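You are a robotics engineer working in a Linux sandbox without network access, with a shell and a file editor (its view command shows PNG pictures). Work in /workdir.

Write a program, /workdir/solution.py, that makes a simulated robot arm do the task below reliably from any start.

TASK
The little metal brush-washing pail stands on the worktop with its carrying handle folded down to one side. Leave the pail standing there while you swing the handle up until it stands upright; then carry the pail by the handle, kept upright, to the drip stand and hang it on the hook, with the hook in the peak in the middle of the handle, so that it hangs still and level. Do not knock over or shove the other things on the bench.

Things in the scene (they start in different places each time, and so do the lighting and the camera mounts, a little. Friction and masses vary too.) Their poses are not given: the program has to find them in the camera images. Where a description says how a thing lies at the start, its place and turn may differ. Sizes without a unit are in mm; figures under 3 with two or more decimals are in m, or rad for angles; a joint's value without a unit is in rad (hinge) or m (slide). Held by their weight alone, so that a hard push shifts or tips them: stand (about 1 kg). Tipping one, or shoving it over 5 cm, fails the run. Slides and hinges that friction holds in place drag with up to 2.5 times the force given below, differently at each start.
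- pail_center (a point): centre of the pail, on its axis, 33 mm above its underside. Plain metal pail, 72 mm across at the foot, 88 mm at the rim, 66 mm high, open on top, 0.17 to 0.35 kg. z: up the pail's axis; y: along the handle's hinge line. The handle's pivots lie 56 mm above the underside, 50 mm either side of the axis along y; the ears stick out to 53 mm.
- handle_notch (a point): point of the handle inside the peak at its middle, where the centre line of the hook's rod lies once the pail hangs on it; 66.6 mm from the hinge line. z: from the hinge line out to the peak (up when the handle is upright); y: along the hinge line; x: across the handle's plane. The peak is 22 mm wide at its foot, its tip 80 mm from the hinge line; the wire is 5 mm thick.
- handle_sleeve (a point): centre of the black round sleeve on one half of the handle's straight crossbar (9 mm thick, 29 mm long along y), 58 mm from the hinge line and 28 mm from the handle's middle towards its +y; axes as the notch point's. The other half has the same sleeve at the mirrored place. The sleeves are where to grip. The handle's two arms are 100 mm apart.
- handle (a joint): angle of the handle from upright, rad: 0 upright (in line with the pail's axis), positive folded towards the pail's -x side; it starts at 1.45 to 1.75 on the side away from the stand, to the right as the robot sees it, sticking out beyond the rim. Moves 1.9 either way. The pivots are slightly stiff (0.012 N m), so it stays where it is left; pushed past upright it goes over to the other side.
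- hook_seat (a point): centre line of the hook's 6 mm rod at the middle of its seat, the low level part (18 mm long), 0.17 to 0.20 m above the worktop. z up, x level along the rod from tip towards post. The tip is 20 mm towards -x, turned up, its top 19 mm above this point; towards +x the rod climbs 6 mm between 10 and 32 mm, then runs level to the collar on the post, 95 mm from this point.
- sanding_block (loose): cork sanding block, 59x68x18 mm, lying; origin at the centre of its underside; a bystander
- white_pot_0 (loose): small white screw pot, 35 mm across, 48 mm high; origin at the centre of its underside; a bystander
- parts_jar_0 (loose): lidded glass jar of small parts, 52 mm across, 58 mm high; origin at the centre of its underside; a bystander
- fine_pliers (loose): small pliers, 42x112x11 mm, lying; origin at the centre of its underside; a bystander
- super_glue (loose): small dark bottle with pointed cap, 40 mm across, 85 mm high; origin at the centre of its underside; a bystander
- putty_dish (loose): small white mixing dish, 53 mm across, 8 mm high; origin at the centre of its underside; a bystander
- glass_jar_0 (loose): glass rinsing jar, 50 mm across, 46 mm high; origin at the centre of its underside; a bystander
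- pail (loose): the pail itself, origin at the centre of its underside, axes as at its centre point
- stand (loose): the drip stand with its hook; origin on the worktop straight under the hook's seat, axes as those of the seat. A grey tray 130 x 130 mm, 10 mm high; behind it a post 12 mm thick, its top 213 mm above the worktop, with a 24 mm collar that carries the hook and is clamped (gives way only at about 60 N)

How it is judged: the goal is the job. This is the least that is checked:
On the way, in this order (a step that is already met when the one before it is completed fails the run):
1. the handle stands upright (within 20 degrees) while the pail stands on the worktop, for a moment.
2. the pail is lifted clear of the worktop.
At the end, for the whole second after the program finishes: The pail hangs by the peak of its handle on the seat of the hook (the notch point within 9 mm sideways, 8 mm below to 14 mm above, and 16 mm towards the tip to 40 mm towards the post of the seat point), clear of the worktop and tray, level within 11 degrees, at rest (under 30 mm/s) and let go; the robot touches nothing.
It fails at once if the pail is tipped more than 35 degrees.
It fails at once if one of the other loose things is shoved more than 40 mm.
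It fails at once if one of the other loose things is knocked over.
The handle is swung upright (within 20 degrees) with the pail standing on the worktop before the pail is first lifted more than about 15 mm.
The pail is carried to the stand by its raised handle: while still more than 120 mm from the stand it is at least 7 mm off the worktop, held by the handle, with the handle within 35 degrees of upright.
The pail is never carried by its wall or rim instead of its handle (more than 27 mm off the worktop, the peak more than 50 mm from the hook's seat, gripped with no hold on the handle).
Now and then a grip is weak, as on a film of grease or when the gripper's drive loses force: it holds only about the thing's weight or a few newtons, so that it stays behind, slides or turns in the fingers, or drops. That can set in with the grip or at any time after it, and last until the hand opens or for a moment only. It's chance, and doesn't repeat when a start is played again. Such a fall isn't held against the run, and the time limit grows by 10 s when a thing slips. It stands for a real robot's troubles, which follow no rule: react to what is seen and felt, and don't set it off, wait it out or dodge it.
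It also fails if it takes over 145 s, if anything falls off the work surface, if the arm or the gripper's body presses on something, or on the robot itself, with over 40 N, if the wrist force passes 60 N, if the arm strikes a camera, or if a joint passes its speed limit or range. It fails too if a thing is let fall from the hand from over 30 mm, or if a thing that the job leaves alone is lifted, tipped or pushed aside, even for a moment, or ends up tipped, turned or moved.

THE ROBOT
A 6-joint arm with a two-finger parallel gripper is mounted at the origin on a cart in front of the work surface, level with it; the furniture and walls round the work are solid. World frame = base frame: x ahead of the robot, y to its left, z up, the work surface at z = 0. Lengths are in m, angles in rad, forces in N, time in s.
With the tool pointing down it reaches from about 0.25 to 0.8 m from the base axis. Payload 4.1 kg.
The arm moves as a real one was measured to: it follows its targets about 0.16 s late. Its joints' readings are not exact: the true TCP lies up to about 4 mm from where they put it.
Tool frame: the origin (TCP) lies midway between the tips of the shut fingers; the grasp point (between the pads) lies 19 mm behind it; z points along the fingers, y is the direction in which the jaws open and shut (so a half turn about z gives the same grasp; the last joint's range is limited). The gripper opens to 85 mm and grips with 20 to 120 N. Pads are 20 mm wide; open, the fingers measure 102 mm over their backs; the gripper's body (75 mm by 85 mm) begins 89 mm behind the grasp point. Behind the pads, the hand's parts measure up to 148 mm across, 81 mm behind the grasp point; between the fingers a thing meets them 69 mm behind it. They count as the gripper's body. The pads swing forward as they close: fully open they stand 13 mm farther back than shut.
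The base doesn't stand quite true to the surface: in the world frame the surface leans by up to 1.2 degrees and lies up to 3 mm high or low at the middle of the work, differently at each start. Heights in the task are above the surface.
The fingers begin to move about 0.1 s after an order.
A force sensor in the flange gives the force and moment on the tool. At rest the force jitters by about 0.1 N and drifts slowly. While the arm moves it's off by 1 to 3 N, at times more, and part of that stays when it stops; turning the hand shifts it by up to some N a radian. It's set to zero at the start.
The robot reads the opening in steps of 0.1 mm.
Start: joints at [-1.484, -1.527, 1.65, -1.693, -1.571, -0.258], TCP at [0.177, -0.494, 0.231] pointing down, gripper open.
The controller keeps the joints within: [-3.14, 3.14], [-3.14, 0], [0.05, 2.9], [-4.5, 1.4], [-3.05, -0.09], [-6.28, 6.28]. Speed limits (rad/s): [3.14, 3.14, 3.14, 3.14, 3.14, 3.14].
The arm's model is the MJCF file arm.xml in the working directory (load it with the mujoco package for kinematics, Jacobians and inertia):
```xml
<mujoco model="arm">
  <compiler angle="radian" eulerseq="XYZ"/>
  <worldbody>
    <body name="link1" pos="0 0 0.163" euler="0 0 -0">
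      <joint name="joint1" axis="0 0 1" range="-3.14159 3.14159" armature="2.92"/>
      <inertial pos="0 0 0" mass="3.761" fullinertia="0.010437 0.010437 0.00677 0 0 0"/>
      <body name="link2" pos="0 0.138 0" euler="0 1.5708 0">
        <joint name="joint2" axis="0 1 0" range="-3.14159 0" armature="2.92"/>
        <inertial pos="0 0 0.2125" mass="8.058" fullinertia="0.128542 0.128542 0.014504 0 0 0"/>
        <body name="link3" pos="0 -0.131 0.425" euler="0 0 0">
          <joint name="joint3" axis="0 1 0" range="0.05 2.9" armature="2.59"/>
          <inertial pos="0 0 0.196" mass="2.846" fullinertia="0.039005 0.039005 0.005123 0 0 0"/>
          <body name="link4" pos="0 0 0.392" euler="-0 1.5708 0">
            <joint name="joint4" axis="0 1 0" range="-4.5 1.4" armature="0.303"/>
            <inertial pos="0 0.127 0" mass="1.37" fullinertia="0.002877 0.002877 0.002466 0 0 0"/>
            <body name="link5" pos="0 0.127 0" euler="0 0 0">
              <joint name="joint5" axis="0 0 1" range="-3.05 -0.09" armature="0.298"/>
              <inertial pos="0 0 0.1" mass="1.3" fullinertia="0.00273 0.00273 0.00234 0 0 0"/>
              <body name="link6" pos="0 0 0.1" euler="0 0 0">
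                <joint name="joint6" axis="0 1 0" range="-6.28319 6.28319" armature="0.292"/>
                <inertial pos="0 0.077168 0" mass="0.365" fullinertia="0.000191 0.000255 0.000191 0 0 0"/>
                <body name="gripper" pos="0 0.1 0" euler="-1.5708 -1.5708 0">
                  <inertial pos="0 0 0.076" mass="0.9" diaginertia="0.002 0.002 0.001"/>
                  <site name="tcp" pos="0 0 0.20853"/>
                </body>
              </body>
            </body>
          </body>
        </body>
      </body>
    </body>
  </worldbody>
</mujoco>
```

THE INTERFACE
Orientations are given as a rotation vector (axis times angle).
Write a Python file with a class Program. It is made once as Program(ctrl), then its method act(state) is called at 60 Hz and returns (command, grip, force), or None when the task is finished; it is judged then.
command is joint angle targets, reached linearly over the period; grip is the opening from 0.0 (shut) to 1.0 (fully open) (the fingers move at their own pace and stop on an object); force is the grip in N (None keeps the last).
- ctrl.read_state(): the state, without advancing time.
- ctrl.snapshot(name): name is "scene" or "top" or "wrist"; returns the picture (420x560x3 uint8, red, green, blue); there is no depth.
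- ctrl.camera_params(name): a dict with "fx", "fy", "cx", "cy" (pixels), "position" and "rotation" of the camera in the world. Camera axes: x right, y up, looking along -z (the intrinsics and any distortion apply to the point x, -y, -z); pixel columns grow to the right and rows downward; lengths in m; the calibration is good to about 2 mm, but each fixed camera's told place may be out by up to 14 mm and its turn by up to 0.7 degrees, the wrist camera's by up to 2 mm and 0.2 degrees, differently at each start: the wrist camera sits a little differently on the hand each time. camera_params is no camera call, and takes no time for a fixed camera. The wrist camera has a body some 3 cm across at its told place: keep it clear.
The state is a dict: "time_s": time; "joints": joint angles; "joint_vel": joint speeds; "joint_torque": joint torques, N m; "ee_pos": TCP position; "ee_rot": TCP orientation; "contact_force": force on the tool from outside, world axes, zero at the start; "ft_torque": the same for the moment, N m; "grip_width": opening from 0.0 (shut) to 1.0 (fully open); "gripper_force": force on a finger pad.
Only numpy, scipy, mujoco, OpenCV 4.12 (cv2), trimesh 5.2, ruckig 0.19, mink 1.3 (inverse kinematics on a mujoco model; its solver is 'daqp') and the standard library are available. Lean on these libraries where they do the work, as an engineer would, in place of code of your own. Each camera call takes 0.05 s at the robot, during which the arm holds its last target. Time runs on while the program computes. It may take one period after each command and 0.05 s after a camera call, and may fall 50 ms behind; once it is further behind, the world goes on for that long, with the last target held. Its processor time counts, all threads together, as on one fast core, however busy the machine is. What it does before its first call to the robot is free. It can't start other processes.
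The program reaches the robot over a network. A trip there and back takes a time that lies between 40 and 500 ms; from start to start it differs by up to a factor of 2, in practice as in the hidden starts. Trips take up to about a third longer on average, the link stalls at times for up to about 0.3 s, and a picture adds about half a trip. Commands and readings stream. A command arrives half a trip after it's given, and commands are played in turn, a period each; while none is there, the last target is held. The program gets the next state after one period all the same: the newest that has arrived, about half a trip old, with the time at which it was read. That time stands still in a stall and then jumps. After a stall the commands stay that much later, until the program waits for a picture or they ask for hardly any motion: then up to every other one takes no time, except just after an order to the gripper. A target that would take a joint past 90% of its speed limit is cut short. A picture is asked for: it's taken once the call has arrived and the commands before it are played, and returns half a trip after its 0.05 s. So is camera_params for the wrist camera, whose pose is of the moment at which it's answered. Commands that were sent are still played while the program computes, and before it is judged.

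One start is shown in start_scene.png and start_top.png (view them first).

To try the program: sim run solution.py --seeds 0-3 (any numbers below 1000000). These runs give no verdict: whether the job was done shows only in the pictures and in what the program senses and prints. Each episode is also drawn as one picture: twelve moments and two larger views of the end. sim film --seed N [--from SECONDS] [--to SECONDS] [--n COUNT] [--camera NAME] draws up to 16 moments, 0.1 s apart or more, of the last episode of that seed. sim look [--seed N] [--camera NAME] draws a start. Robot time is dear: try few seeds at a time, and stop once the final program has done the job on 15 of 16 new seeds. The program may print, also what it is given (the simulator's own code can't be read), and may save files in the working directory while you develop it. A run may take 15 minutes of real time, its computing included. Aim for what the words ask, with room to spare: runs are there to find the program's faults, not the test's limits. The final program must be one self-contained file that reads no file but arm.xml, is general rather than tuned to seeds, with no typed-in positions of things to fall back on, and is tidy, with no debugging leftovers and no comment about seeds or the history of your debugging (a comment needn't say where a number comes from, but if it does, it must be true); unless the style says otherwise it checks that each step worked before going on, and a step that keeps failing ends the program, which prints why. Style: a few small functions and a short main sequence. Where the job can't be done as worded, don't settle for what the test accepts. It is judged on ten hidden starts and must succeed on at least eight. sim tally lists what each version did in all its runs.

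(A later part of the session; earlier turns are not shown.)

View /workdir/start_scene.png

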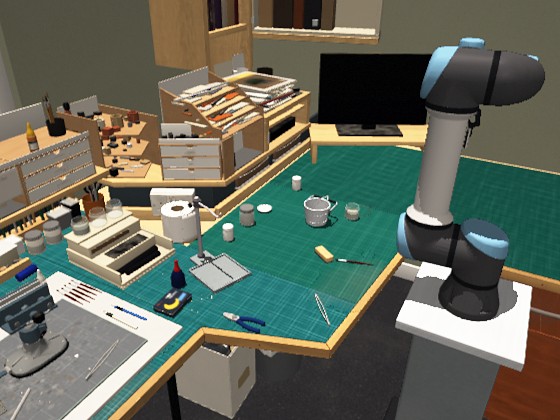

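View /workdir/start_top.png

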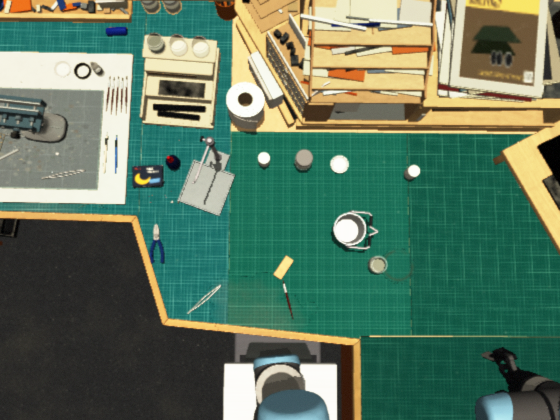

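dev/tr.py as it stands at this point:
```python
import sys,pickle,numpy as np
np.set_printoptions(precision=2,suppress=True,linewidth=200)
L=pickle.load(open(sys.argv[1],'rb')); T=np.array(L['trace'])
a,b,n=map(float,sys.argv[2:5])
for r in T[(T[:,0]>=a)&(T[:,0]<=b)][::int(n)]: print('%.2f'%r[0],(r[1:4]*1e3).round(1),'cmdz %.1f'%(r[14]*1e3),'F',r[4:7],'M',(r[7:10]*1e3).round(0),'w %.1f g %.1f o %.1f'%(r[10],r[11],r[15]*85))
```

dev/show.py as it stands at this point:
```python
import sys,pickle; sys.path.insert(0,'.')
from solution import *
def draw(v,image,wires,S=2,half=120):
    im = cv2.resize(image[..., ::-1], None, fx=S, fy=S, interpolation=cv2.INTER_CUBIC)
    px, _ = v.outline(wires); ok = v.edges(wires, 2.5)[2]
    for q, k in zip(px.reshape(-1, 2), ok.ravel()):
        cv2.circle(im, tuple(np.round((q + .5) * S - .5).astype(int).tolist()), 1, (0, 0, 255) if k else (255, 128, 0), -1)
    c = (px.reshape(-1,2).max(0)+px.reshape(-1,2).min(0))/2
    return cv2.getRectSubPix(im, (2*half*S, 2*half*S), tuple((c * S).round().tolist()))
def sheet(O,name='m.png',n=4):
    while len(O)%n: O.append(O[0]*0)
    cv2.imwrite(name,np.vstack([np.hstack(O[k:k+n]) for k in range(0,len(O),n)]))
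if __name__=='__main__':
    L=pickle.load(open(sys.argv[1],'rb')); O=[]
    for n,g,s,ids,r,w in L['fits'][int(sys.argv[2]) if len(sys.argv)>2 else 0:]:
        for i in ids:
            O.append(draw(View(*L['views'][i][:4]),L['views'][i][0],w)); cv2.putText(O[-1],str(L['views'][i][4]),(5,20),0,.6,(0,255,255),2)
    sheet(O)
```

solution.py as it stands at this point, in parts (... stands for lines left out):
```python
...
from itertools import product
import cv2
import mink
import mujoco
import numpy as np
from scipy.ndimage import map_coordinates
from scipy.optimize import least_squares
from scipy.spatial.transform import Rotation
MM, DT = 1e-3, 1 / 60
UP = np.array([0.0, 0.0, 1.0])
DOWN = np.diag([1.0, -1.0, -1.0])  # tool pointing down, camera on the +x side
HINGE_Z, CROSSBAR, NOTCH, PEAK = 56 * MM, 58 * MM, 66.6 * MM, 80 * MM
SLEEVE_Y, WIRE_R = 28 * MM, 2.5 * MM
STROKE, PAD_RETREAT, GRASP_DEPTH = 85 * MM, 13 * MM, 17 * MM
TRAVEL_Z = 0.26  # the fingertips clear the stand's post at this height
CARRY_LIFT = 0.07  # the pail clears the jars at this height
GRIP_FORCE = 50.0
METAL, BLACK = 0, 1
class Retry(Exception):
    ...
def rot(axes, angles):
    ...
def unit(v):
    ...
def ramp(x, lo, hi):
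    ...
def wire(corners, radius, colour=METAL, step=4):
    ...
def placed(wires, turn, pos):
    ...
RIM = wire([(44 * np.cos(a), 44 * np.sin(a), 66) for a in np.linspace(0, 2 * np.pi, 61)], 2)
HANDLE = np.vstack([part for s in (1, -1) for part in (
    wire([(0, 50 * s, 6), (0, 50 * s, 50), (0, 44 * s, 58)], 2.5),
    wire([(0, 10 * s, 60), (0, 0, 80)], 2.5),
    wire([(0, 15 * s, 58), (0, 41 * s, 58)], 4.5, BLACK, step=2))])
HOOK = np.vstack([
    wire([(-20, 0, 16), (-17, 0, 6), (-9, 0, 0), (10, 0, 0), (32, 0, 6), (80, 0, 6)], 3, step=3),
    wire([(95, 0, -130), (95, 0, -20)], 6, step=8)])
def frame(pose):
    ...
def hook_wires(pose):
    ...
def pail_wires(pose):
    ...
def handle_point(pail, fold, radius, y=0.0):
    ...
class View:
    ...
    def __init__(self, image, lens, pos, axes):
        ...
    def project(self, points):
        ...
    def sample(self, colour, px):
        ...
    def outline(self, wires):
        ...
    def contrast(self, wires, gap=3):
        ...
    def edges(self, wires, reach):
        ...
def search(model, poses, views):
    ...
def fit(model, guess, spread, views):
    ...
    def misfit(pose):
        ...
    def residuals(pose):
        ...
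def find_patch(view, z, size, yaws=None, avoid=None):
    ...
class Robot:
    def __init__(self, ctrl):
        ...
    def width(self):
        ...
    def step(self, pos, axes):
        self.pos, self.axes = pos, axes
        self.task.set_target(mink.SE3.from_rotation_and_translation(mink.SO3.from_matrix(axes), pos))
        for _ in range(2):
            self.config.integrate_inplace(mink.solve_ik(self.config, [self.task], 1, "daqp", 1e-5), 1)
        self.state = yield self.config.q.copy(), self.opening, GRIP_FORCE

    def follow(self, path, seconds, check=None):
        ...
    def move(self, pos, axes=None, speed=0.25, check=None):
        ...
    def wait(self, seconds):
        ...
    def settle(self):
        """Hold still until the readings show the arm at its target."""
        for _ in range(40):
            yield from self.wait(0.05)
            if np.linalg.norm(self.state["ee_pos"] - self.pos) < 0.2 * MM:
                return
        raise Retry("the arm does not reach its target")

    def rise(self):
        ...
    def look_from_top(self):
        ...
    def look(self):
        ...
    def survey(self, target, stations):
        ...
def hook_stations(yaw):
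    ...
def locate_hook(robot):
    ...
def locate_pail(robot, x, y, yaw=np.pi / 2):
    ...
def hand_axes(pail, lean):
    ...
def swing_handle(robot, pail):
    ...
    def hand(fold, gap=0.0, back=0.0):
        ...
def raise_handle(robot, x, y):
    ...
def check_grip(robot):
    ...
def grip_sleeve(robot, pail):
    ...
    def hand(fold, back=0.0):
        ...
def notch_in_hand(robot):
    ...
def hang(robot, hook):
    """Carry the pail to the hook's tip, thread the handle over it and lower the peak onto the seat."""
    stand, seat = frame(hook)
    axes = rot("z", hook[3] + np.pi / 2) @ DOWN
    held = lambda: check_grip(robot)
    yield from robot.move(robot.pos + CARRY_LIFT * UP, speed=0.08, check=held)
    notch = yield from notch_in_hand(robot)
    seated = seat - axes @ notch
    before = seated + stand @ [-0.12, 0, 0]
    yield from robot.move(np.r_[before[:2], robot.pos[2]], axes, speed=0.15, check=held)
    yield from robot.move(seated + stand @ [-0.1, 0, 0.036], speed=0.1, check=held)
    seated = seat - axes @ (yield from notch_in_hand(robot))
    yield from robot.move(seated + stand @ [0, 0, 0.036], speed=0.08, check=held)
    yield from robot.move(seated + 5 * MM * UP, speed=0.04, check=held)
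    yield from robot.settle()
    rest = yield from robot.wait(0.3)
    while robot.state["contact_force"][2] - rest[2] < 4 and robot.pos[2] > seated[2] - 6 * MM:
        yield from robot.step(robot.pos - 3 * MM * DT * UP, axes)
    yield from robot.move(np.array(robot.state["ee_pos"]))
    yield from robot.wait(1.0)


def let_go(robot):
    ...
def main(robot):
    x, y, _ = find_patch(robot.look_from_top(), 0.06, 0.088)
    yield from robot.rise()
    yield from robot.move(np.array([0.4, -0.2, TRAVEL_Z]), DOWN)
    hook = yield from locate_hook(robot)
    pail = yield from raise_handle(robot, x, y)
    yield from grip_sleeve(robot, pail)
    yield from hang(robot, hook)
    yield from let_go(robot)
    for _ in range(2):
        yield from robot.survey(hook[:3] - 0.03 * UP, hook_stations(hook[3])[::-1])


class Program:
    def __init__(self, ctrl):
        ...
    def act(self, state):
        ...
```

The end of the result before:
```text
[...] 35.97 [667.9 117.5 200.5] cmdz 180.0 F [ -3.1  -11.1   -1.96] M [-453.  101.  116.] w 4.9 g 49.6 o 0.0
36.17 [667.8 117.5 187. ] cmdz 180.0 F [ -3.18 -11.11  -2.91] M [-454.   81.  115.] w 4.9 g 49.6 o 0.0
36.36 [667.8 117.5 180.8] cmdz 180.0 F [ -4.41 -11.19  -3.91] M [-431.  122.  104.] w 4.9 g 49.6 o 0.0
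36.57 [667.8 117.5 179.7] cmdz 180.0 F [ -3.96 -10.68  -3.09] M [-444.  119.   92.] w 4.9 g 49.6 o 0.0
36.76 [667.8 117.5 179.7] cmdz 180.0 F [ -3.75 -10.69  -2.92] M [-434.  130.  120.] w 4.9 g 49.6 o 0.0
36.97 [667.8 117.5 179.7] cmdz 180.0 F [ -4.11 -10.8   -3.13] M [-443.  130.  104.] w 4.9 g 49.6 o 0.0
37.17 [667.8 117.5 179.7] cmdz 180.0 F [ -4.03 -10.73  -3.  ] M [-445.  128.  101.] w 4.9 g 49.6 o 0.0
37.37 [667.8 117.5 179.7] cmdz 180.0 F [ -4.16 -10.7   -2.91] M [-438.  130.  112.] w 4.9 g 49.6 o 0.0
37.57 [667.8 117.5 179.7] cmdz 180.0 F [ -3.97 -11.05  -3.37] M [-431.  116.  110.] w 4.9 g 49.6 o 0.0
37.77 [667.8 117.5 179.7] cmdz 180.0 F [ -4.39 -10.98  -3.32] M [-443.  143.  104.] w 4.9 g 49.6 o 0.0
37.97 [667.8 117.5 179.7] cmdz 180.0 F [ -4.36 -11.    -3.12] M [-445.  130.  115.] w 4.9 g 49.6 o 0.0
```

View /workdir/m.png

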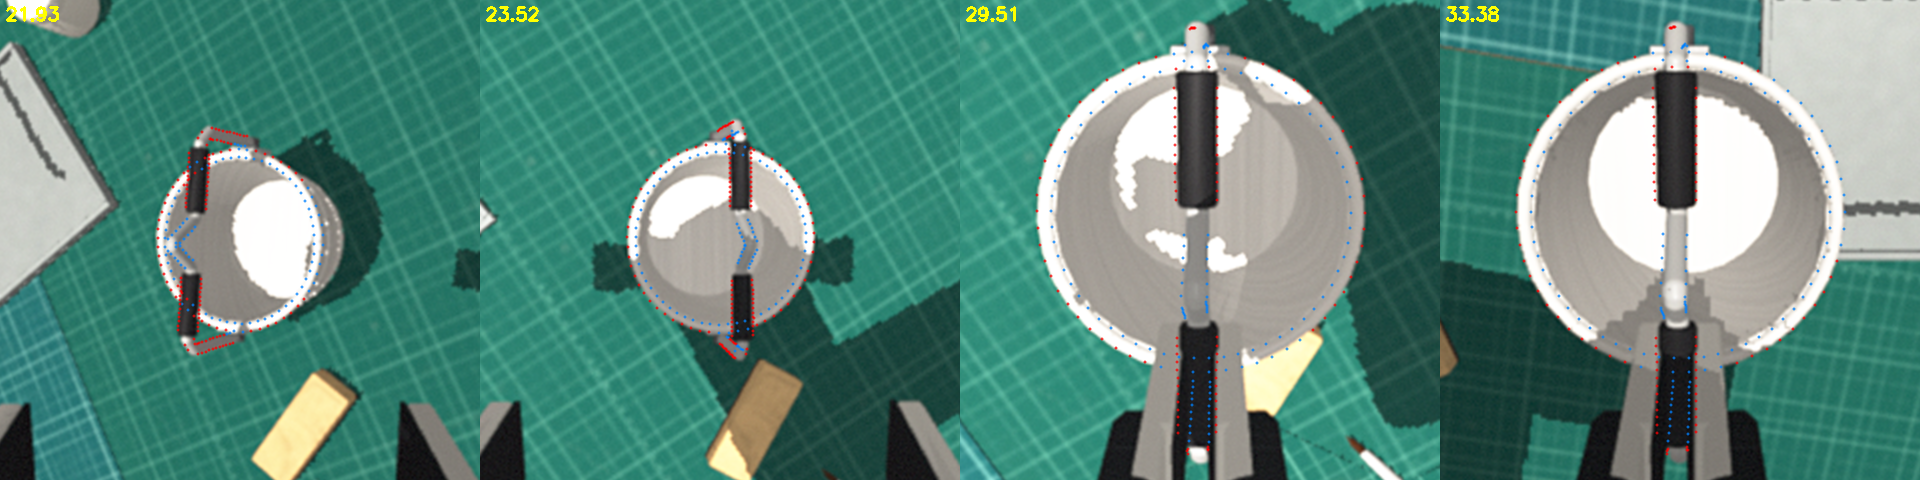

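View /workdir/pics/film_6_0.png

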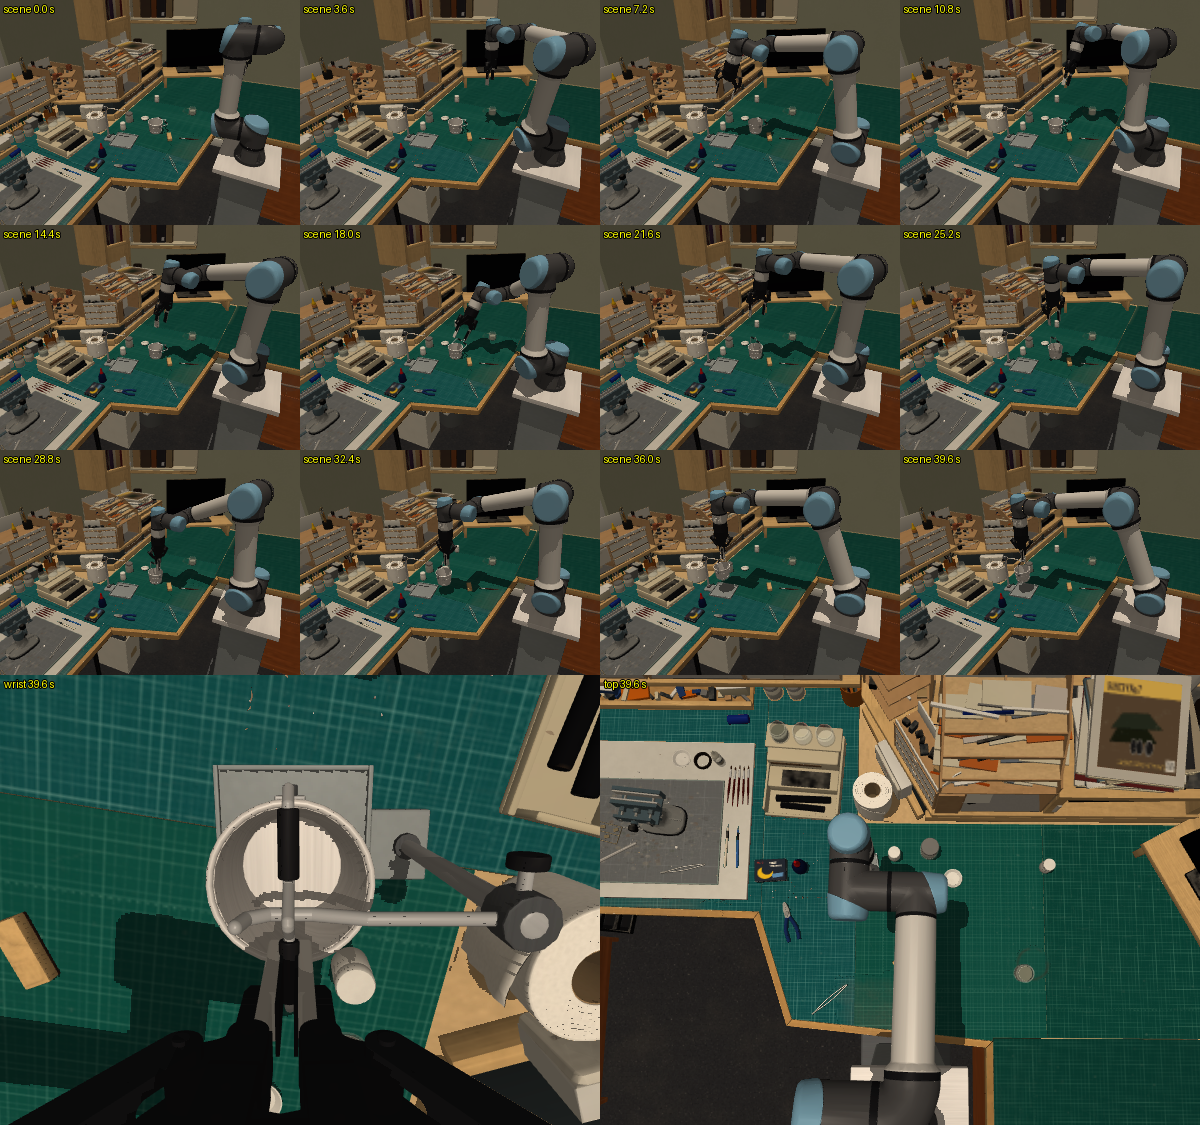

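```bash
cd /workdir; python - <<'E'
s=open('solution.py').read()
s=s.replace("self.pos) < 0.2 * MM","self.pos) < 0.6 * MM")
s=s.replace('''    for _ in range(2):
        yield from robot.survey(hook[:3] - 0.03 * UP, hook_stations(hook[3])[::-1])
''','''    views = yield from robot.survey(hook[:3] - 0.03 * UP, hook_stations(hook[3]))
    guess = np.r_[hook[:3] - (HINGE_Z + NOTCH) * UP, hook[3] + np.pi, 0, 0, 0]
    p, _ = fit(pail_wires, guess, [0.01, 0.01, 0.01, 0.2, 0.1, 0.1, 0.1], views)
    print("notch", frame(hook)[0].T @ (handle_point(p, p[6], NOTCH) - hook[:3]) * 1e3)
    for _ in range(4):
        fit(pail_wires, p, [0.003, 0.003, 0.001, 0.1, 0.01, 0.01, 0.01], [(yield from robot.look())])
''')
s=s.replace("stand @ [-0.12, 0, 0]","stand @ [-0.13, 0, 0]").replace("[-0.1, 0, 0.036]","[-0.12, 0, 0.036]")
open('solution.py','w').write(s)
E
cat solution.py dev/wrap.py > dbg.py; sim run dbg.py --seeds 0-2
```

```text
seed 0: ran (53.98 s, 2.37 s of it while the program computed)
  peaks (forces smoothed over 0.04 s; joint_speed as a share of its limit): {'wrist_N': 4.33, 'joint_speed': 0.55}
  printed:
    7.47 fit hook_wires [663.7 144.6 200.1] [0.173 0.001 0.   ] match 0.82 d [-2.3 -1.4  0.1]
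    12.38 fit pail_wires [539.5 -19.9   0.8] [ 1.055  0.003 -0.002  1.62 ] match 0.67 d [-1.5  1.1  0.8]
    23.5 fit pail_wires [540.  -18.8   0.6] [ 1.05   0.002 -0.002  0.021] match 0.54 d [0.6 1.1 0.6]
    30.15 fit pail_wires [539.3 -18.8  69.9] [ 1.046  0.002 -0.003  0.001] match 0.36 d [-0.7 -0.  -0.7]
    30.15 notch_in_hand [ 27.4   0.5 -24.9]
    34.13 fit pail_wires [545.4 123.9 113.6] [-2.969  0.    -0.    -0.   ] match 0.31 d [ 0.5 -0.5 -0.6]
    34.13 notch_in_hand [ 27.5   0.4 -25. ]
    48.46 fit pail_wires [662.7 146.   75.5] [ 3.311 -0.004 -0.018 -0.021] match 0.38 d [-1.   1.4 -2. ]
    notch [ 0.0318  1.07   -2.0065]
    49.33 fit pail_wires [662.5 146.   75.3] [ 3.312 -0.005 -0.02  -0.02 ] match 0.36 d [-0.2  0.  -0.2]
    50.22 fit pail_wires [662.5 146.   75.3] [ 3.311 -0.005 -0.02  -0.02 ] match 0.36 d [-0.2  0.  -0.2]
    51.1 fit pail_wires [662.5 146.   75.3] [ 3.311 -0.004 -0.02  -0.02 ] match 0.36 d [-0.2 -0.  -0.2]
    51.98 fit pail_wires [662.5 146.   75.3] [ 3.311 -0.005 -0.02  -0.02 ] match 0.36 d [-0.2  0.  -0.2]
    data/r_4494_153.pkl [(2.5, 'locate_hook'), (7.47, 'raise_handle'), (7.47, 'locate_pail'), (12.38, 'swing_handle'), (20.86, 'locate_pail'), (23.5, 'grip_sleeve'), (29.01, 'hang'), (29.89, 'notch_in_hand'), (33.78, 'notch_in_hand'), (42.1, 'let_go')] min q3 1.11
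seed 1: ran (54.13 s, 1.79 s of it while the program computed)
  peaks (forces smoothed over 0.04 s; joint_speed as a share of its limit): {'wrist_N': 6.06, 'joint_speed': 0.62}
  printed:
    7.64 fit hook_wires [594.8 230.3 168.2] [-0.053 -0.008  0.014] match 0.93 d [-0.2  1.3 -1.8]
    12.46 fit pail_wires [638.1 -42.4  -2.8] [1.741 0.001 0.    1.624] match 0.66 d [ 1.1 -0.4 -2.8]
    24.13 fit pail_wires [637.4 -42.3  -2.8] [ 1.737  0.006 -0.001 -0.012] match 0.53 d [-0.7  0.1 -2.8]
    30.1 fit pail_wires [637.  -42.   66.2] [ 1.731  0.006 -0.    -0.021] match 0.33 d [-0.5  0.3 -1. ]
    30.1 notch_in_hand [ 27.6  -1.8 -24.6]
    33.38 fit pail_wires [477.4 237.2  84. ] [ 3.077  0.001 -0.    -0.029] match 0.31 d [ 0.1 -0.  -0.3]
    33.38 notch_in_hand [ 28.1  -1.8 -25.3]
    48.01 fit pail_wires [593.7 229.5  43.3] [ 3.089  0.013 -0.022 -0.017] match 0.38 d [-1.1 -0.9 -2.4]
    notch [ 0.571   0.6592 -2.4015]
    49.01 fit pail_wires [593.3 229.7  43.1] [ 3.087  0.012 -0.024 -0.015] match 0.41 d [-0.4  0.2 -0.2]
    50.0 fit pail_wires [593.3 229.7  43.1] [ 3.087  0.012 -0.024 -0.015] match 0.41 d [-0.4  0.2 -0.2]
    50.99 fit pail_wires [593.3 229.7  43.1] [ 3.087  0.012 -0.024 -0.015] match 0.42 d [-0.4  0.2 -0.2]
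    52.0 fit pail_wires [593.3 229.7  43.1] [ 3.087  0.012 -0.024 -0.015] match 0.42 d [-0.4  0.2 -0.2]
    data/r_4626_253.pkl [(2.68, 'locate_hook'), (7.64, 'raise_handle'), (7.64, 'locate_pail'), (12.46, 'swing_handle'), (21.38, 'locate_pail'), (24.13, 'grip_sleeve'), (28.85, 'hang'), (29.74, 'notch_in_hand'), (33.02, 'notch_in_hand'), (41.38, 'let_go')] min q3 1.18
seed 2: ran (52.79 s, 2.91 s of it while the program computed)
  peaks (forces smoothed over 0.04 s; joint_speed as a share of its limit): {'wrist_N': 5.65, 'joint_speed': 0.7}
  printed:
    7.33 fit hook_wires [478.9  77.6 188.4] [-0.301  0.002  0.002] match 0.98 d [ 0.9 -1.4 -1.6]
    11.82 fit pail_wires [ 495.2 -108.2   -4.3] [ 0.94   0.002 -0.002  1.538] match 0.65 d [-0.8 -0.2 -4.3]
    22.81 fit pail_wires [ 495.3 -106.4   -4.2] [ 0.923  0.002 -0.002  0.035] match 0.55 d [ 0.2  1.8 -4.2]
    29.68 fit pail_wires [ 495. -106.   65.] [ 0.923  0.002 -0.002  0.007] match 0.38 d [-0.3  0.4 -0.8]
    29.68 notch_in_hand [ 27.6   0.3 -24.8]
    33.04 fit pail_wires [364.4 112.8 102.2] [ 2.83   0.    -0.    -0.003] match 0.33 d [ 0.2 -0.7 -0.6]
    33.04 notch_in_hand [ 27.4   0.2 -25. ]
    47.44 fit pail_wires [479.8  78.9  63.7] [ 2.833 -0.002 -0.005 -0.007] match 0.39 d [ 0.8  1.3 -2.1]
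    notch [ 0.5547  1.1793 -2.0765]
    48.3 fit pail_wires [479.5  79.1  63.5] [ 2.832 -0.003 -0.006 -0.006] match 0.37 d [-0.3  0.2 -0.2]
    49.14 fit pail_wires [479.5  79.1  63.5] [ 2.832 -0.003 -0.007 -0.006] match 0.37 d [-0.3  0.2 -0.2]
    49.99 fit pail_wires [479.5  79.1  63.5] [ 2.832 -0.003 -0.007 -0.006] match 0.37 d [-0.3  0.2 -0.2]
    50.85 fit pail_wires [479.5  79.1  63.5] [ 2.832 -0.003 -0.006 -0.006] match 0.37 d [-0.3  0.2 -0.2]
    data/r_4269_-79.pkl [(2.83, 'locate_hook'), (7.33, 'raise_handle'), (7.33, 'locate_pail'), (11.82, 'swing_handle'), (20.2, 'locate_pail'), (22.81, 'grip_sleeve'), (28.44, 'hang'), (29.32, 'notch_in_hand'), (32.69, 'notch_in_hand'), (41.05, 'let_go')] min q3 1.55
seed 0 drawn, picture: /workdir/pics/film_9_0.png
seed 1 drawn, picture: /workdir/pics/film_9_1.png
seed 2 drawn, picture: /workdir/pics/film_9_2.png
3 run
```

```bash
cd /workdir; python dev/tr.py data/r_4494_153.pkl 37.5 44.5 12; echo; python dev/tr.py data/r_4626_253.pkl 37.5 44 12; python dev/show.py data/r_4626_253.pkl 2; sim film --seed 1 --from 39.5 --to 46 --n 16 --camera wrist
```

View /workdir/m.png

View /workdir/pics/film_9_1.png

```text
37.50 [667.8 117.5 179.9] cmdz 180.1 F [ -2.63 -11.93  -2.77] M [-465.   85.  106.] w 4.9 g 49.6 o 0.0
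37.70 [667.8 117.5 179.7] cmdz 180.1 F [ -3.18 -11.8   -2.94] M [-468.  111.  121.] w 4.9 g 49.6 o 0.0
37.91 [667.9 117.5 179.7] cmdz 179.5 F [ -3.08 -11.93  -2.79] M [-475.  109.  115.] w 4.9 g 49.6 o 0.0
38.10 [667.9 117.5 179.7] cmdz 178.9 F [ -2.98 -11.72  -2.11] M [-474.   93.  116.] w 4.9 g 49.6 o 0.0
38.30 [667.9 117.5 179.3] cmdz 178.3 F [ -2.41 -11.59  -3.07] M [-473.   96.  116.] w 4.9 g 49.6 o 0.0
38.51 [667.9 117.5 178.7] cmdz 177.7 F [ -2.92 -11.77  -2.71] M [-459.   86.  122.] w 4.9 g 49.6 o 0.0
38.71 [667.9 117.5 178.2] cmdz 177.1 F [ -2.72 -10.88  -2.84] M [-464.   81.   98.] w 4.9 g 49.6 o 0.0
38.90 [667.9 117.5 177.6] cmdz 176.5 F [ -2.62 -11.4   -2.79] M [-460.   90.  121.] w 4.9 g 49.6 o 0.0
39.10 [667.8 117.5 177. ] cmdz 175.9 F [ -3.22 -10.24  -2.55] M [-412.   96.  102.] w 4.9 g 49.6 o 0.0
39.30 [667.9 117.5 176.4] cmdz 175.3 F [ -3.4  -10.48  -3.01] M [-445.  101.  102.] w 4.9 g 49.6 o 0.0
39.51 [667.8 117.5 175.8] cmdz 174.7 F [ -3.42 -10.47  -3.18] M [-444.  112.  105.] w 4.9 g 49.6 o 0.0
39.70 [667.9 117.5 175.2] cmdz 174.1 F [ -3.13 -10.6   -2.45] M [-453.  100.  108.] w 4.9 g 49.6 o 0.0
39.90 [667.9 117.4 174.6] cmdz 173.5 F [ -2.82 -10.76  -2.26] M [-570.   71.   89.] w 4.9 g 49.6 o 0.0
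40.11 [667.9 117.3 174.1] cmdz 172.9 F [ -3.24 -11.57  -2.07] M [-767.   66.   99.] w 4.9 g 49.7 o 0.0
40.30 [667.9 117.3 173.5] cmdz 172.3 F [ -3.36 -11.71  -1.9 ] M [-815.   44.   97.] w 4.9 g 49.7 o 0.0
40.50 [668.  117.3 173. ] cmdz 171.7 F [ -3.3  -11.92  -1.01] M [-799.   72.  104.] w 4.9 g 49.8 o 0.0
40.70 [668.  117.3 172.5] cmdz 171.1 F [ -3.18 -11.82   0.59] M [-734.  114.  104.] w 4.9 g 49.9 o 0.0
40.91 [668.1 117.3 172.1] cmdz 171.3 F [ -3.91 -11.36   2.1 ] M [-662.  177.  106.] w 4.9 g 50.1 o 0.0
41.09 [668.2 117.4 171.7] cmdz 172.3 F [ -4.23 -11.74   4.15] M [-560.  209.  109.] w 4.9 g 50.2 o 0.0
41.31 [668.2 117.4 171.5] cmdz 172.3 F [ -3.25 -11.19   3.86] M [-517.  169.  105.] w 4.9 g 50.3 o 0.0
41.50 [668.2 117.2 172.1] cmdz 172.3 F [ -3.04 -11.23  -0.19] M [-656.  -33.   70.] w 4.9 g 49.9 o 0.0
41.70 [668.1 117.2 172.3] cmdz 172.3 F [ -2.56 -10.95  -0.53] M [-637.  -66.   77.] w 4.9 g 49.9 o 0.0
41.90 [668.1 117.2 172.3] cmdz 172.3 F [ -2.71 -11.41  -0.65] M [-653.  -93.   84.] w 4.9 g 49.9 o 0.0
42.10 [668.1 117.2 172.3] cmdz 172.3 F [ -2.62 -11.16  -0.75] M [-652. -103.   79.] w 4.9 g 49.9 o 6.8
42.29 [668.1 117.2 172.3] cmdz 172.3 F [ -2.61 -11.05  -0.42] M [-644.  -96.   84.] w 4.9 g 49.9 o 8.2
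42.50 [668.1 117.2 172.3] cmdz 172.3 F [ -2.81 -11.18  -1.01] M [-649.  -82.   95.] w 4.9 g 49.9 o 9.6
42.70 [668.1 117.2 172.3] cmdz 172.3 F [ -2.91 -11.2   -0.66] M [-655.   14.   87.] w 7.9 g 11.0 o 10.9
42.90 [668.1 117.3 172.3] cmdz 172.3 F [-3.34 -9.79 -0.42] M [-358.  115.   92.] w 9.2 g 0.0 o 12.3
43.11 [668.1 117.3 172.3] cmdz 172.3 F [-3.65 -9.82 -0.44] M [-355.  116.   99.] w 10.6 g 0.0 o 13.6
43.30 [668.1 117.3 172.3] cmdz 172.3 F [ -3.39 -10.48  -0.02] M [-355.  146.   95.] w 11.9 g 0.0 o 23.8
43.49 [668.1 117.3 172.3] cmdz 172.3 F [ -3.32 -10.2   -0.39] M [-360.  125.   92.] w 13.2 g 0.0 o 34.0
43.71 [668.1 117.3 172.3] cmdz 172.3 F [ -3.26 -10.22  -0.48] M [-348.  132.  118.] w 21.5 g 0.0 o 38.2
43.88 [668.1 117.3 172.3] cmdz 172.3 F [ -3.36 -10.44  -0.29] M [-351.  120.   87.] w 29.9 g 0.0 o 38.2
44.10 [668.1 117.3 172.3] cmdz 173.4 F [ -3.32 -10.34  -0.19] M [-353.  119.   99.] w 38.2 g 0.0 o 38.2
44.30 [668.1 117.3 172.3] cmdz 186.5 F [ -3.57 -10.46  -0.29] M [-362.  110.  110.] w 38.2 g 0.0 o 38.2

37.52 [594.9 202.2 147.6] cmdz 146.6 F [-3.36  6.64 -2.36] M [-48.  46.  94.] w 4.9 g 49.6 o 0.0
37.72 [594.9 202.2 147.4] cmdz 146.0 F [-2.83  7.16 -2.77] M [-43.  41.  83.] w 4.9 g 49.6 o 0.0
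37.92 [594.9 202.2 146.8] cmdz 145.4 F [-3.15  7.18 -2.38] M [-48.  54.  91.] w 4.9 g 49.6 o 0.0
38.12 [594.9 202.2 146.2] cmdz 144.8 F [-3.16  7.1  -2.33] M [-28.  46.  72.] w 4.9 g 49.6 o 0.0
38.32 [594.9 202.2 145.6] cmdz 144.2 F [-2.99  7.05 -2.73] M [-46.  50.  74.] w 4.9 g 49.6 o 0.0
38.52 [594.9 202.2 145. ] cmdz 143.6 F [-2.25  6.94 -2.63] M [-39.  46.  89.] w 4.9 g 49.6 o 0.0
38.71 [594.9 202.2 144.5] cmdz 143.0 F [-2.63  7.29 -2.79] M [-33.  44.  85.] w 4.9 g 49.6 o 0.0
38.92 [594.9 202.2 143.9] cmdz 142.4 F [-2.78  7.23 -2.65] M [-55.  43.  82.] w 4.9 g 49.6 o 0.0
39.12 [594.9 202.1 143.3] cmdz 141.8 F [-2.85  6.91 -1.58] M [-197.   42.   70.] w 4.9 g 49.6 o 0.0
39.32 [595.  202.  142.7] cmdz 141.2 F [-2.91  6.16 -1.52] M [-388.   63.   76.] w 4.9 g 49.7 o 0.0
39.49 [595.  202.  142.3] cmdz 140.6 F [-3.45  5.53 -1.07] M [-570.   71.   90.] w 4.9 g 49.7 o 0.0
39.72 [595.  201.9 141.6] cmdz 140.0 F [-3.28  5.77 -0.49] M [-544.   88.   95.] w 4.9 g 49.8 o 0.0
39.92 [595.1 201.9 141.1] cmdz 139.4 F [-4.18  5.57  0.78] M [-556.  130.  104.] w 4.9 g 49.9 o 0.0
40.11 [595.1 202.  140.7] cmdz 139.1 F [-4.09  5.17  2.03] M [-512.  164.  120.] w 4.9 g 50.0 o 0.0
40.32 [595.2 202.  140.3] cmdz 140.7 F [-4.32  5.26  3.89] M [-476.  200.  111.] w 4.9 g 50.2 o 0.0
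40.52 [595.3 202.  139.8] cmdz 140.8 F [-4.43  5.7   5.43] M [-408.  253.  127.] w 4.9 g 50.4 o 0.0
40.70 [595.3 202.  139.9] cmdz 140.8 F [-3.9   5.55  4.32] M [-387.  185.  111.] w 4.9 g 50.3 o 0.0
40.92 [595.2 201.8 140.7] cmdz 140.8 F [-2.53  6.71 -0.01] M [-311.  -76.   71.] w 4.9 g 49.9 o 0.0
41.12 [595.2 201.8 140.8] cmdz 140.8 F [-2.    6.59  0.03] M [-310. -140.   77.] w 4.9 g 49.9 o 0.0
41.30 [595.2 201.8 140.8] cmdz 140.8 F [-2.33  6.65 -0.08] M [-302. -117.   66.] w 4.9 g 49.9 o 0.0
41.51 [595.2 201.8 140.8] cmdz 140.8 F [-2.3   6.72 -0.25] M [-301. -134.   71.] w 4.9 g 49.9 o 7.7
41.70 [595.2 201.8 140.8] cmdz 140.8 F [-2.28  6.54 -0.07] M [-297. -108.   65.] w 4.9 g 49.9 o 9.1
41.91 [595.2 201.8 140.8] cmdz 140.8 F [-2.88  6.46  0.13] M [-308.  -39.   78.] w 6.6 g 28.4 o 10.5
42.12 [595.1 201.8 140.7] cmdz 140.8 F [-2.54  6.52 -0.12] M [-292.   -4.   97.] w 8.3 g 6.7 o 11.9
42.32 [595.1 201.9 140.8] cmdz 140.8 F [-2.95  7.8   0.29] M [ 12.  32. 105.] w 9.6 g 0.0 o 13.3
42.51 [595.1 201.9 140.8] cmdz 140.8 F [-2.71  8.    0.29] M [45. 13. 91.] w 10.9 g 0.0 o 20.4
42.72 [595.1 201.9 140.8] cmdz 140.8 F [-2.81  7.99  0.46] M [ 32.  23. 108.] w 12.4 g 0.0 o 30.6
42.91 [595.1 201.9 140.8] cmdz 140.8 F [-2.95  7.78  0.3 ] M [44. 19. 84.] w 14.0 g 0.0 o 38.2
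43.10 [595.1 201.9 140.8] cmdz 140.8 F [-3.13  7.82  0.2 ] M [24. 25. 95.] w 23.1 g 0.0 o 38.2
43.32 [595.1 201.9 140.8] cmdz 140.9 F [-3.4   7.93  0.23] M [40. 32. 93.] w 34.2 g 0.0 o 38.2
43.52 [595.1 201.9 140.8] cmdz 148.9 F [-3.1   7.45  0.19] M [26. 39. 88.] w 38.2 g 0.0 o 38.2
43.71 [595.1 202.  140.8] cmdz 169.5 F [-2.94  7.66  0.23] M [36. 18. 86.] w 38.2 g 0.0 o 38.2
43.92 [595.  201.9 141.7] cmdz 187.1 F [-3.16  6.94  0.26] M [38. 19. 93.] w 38.2 g 0.0 o 38.2
picture: /workdir/pics/part_1_1.png
```

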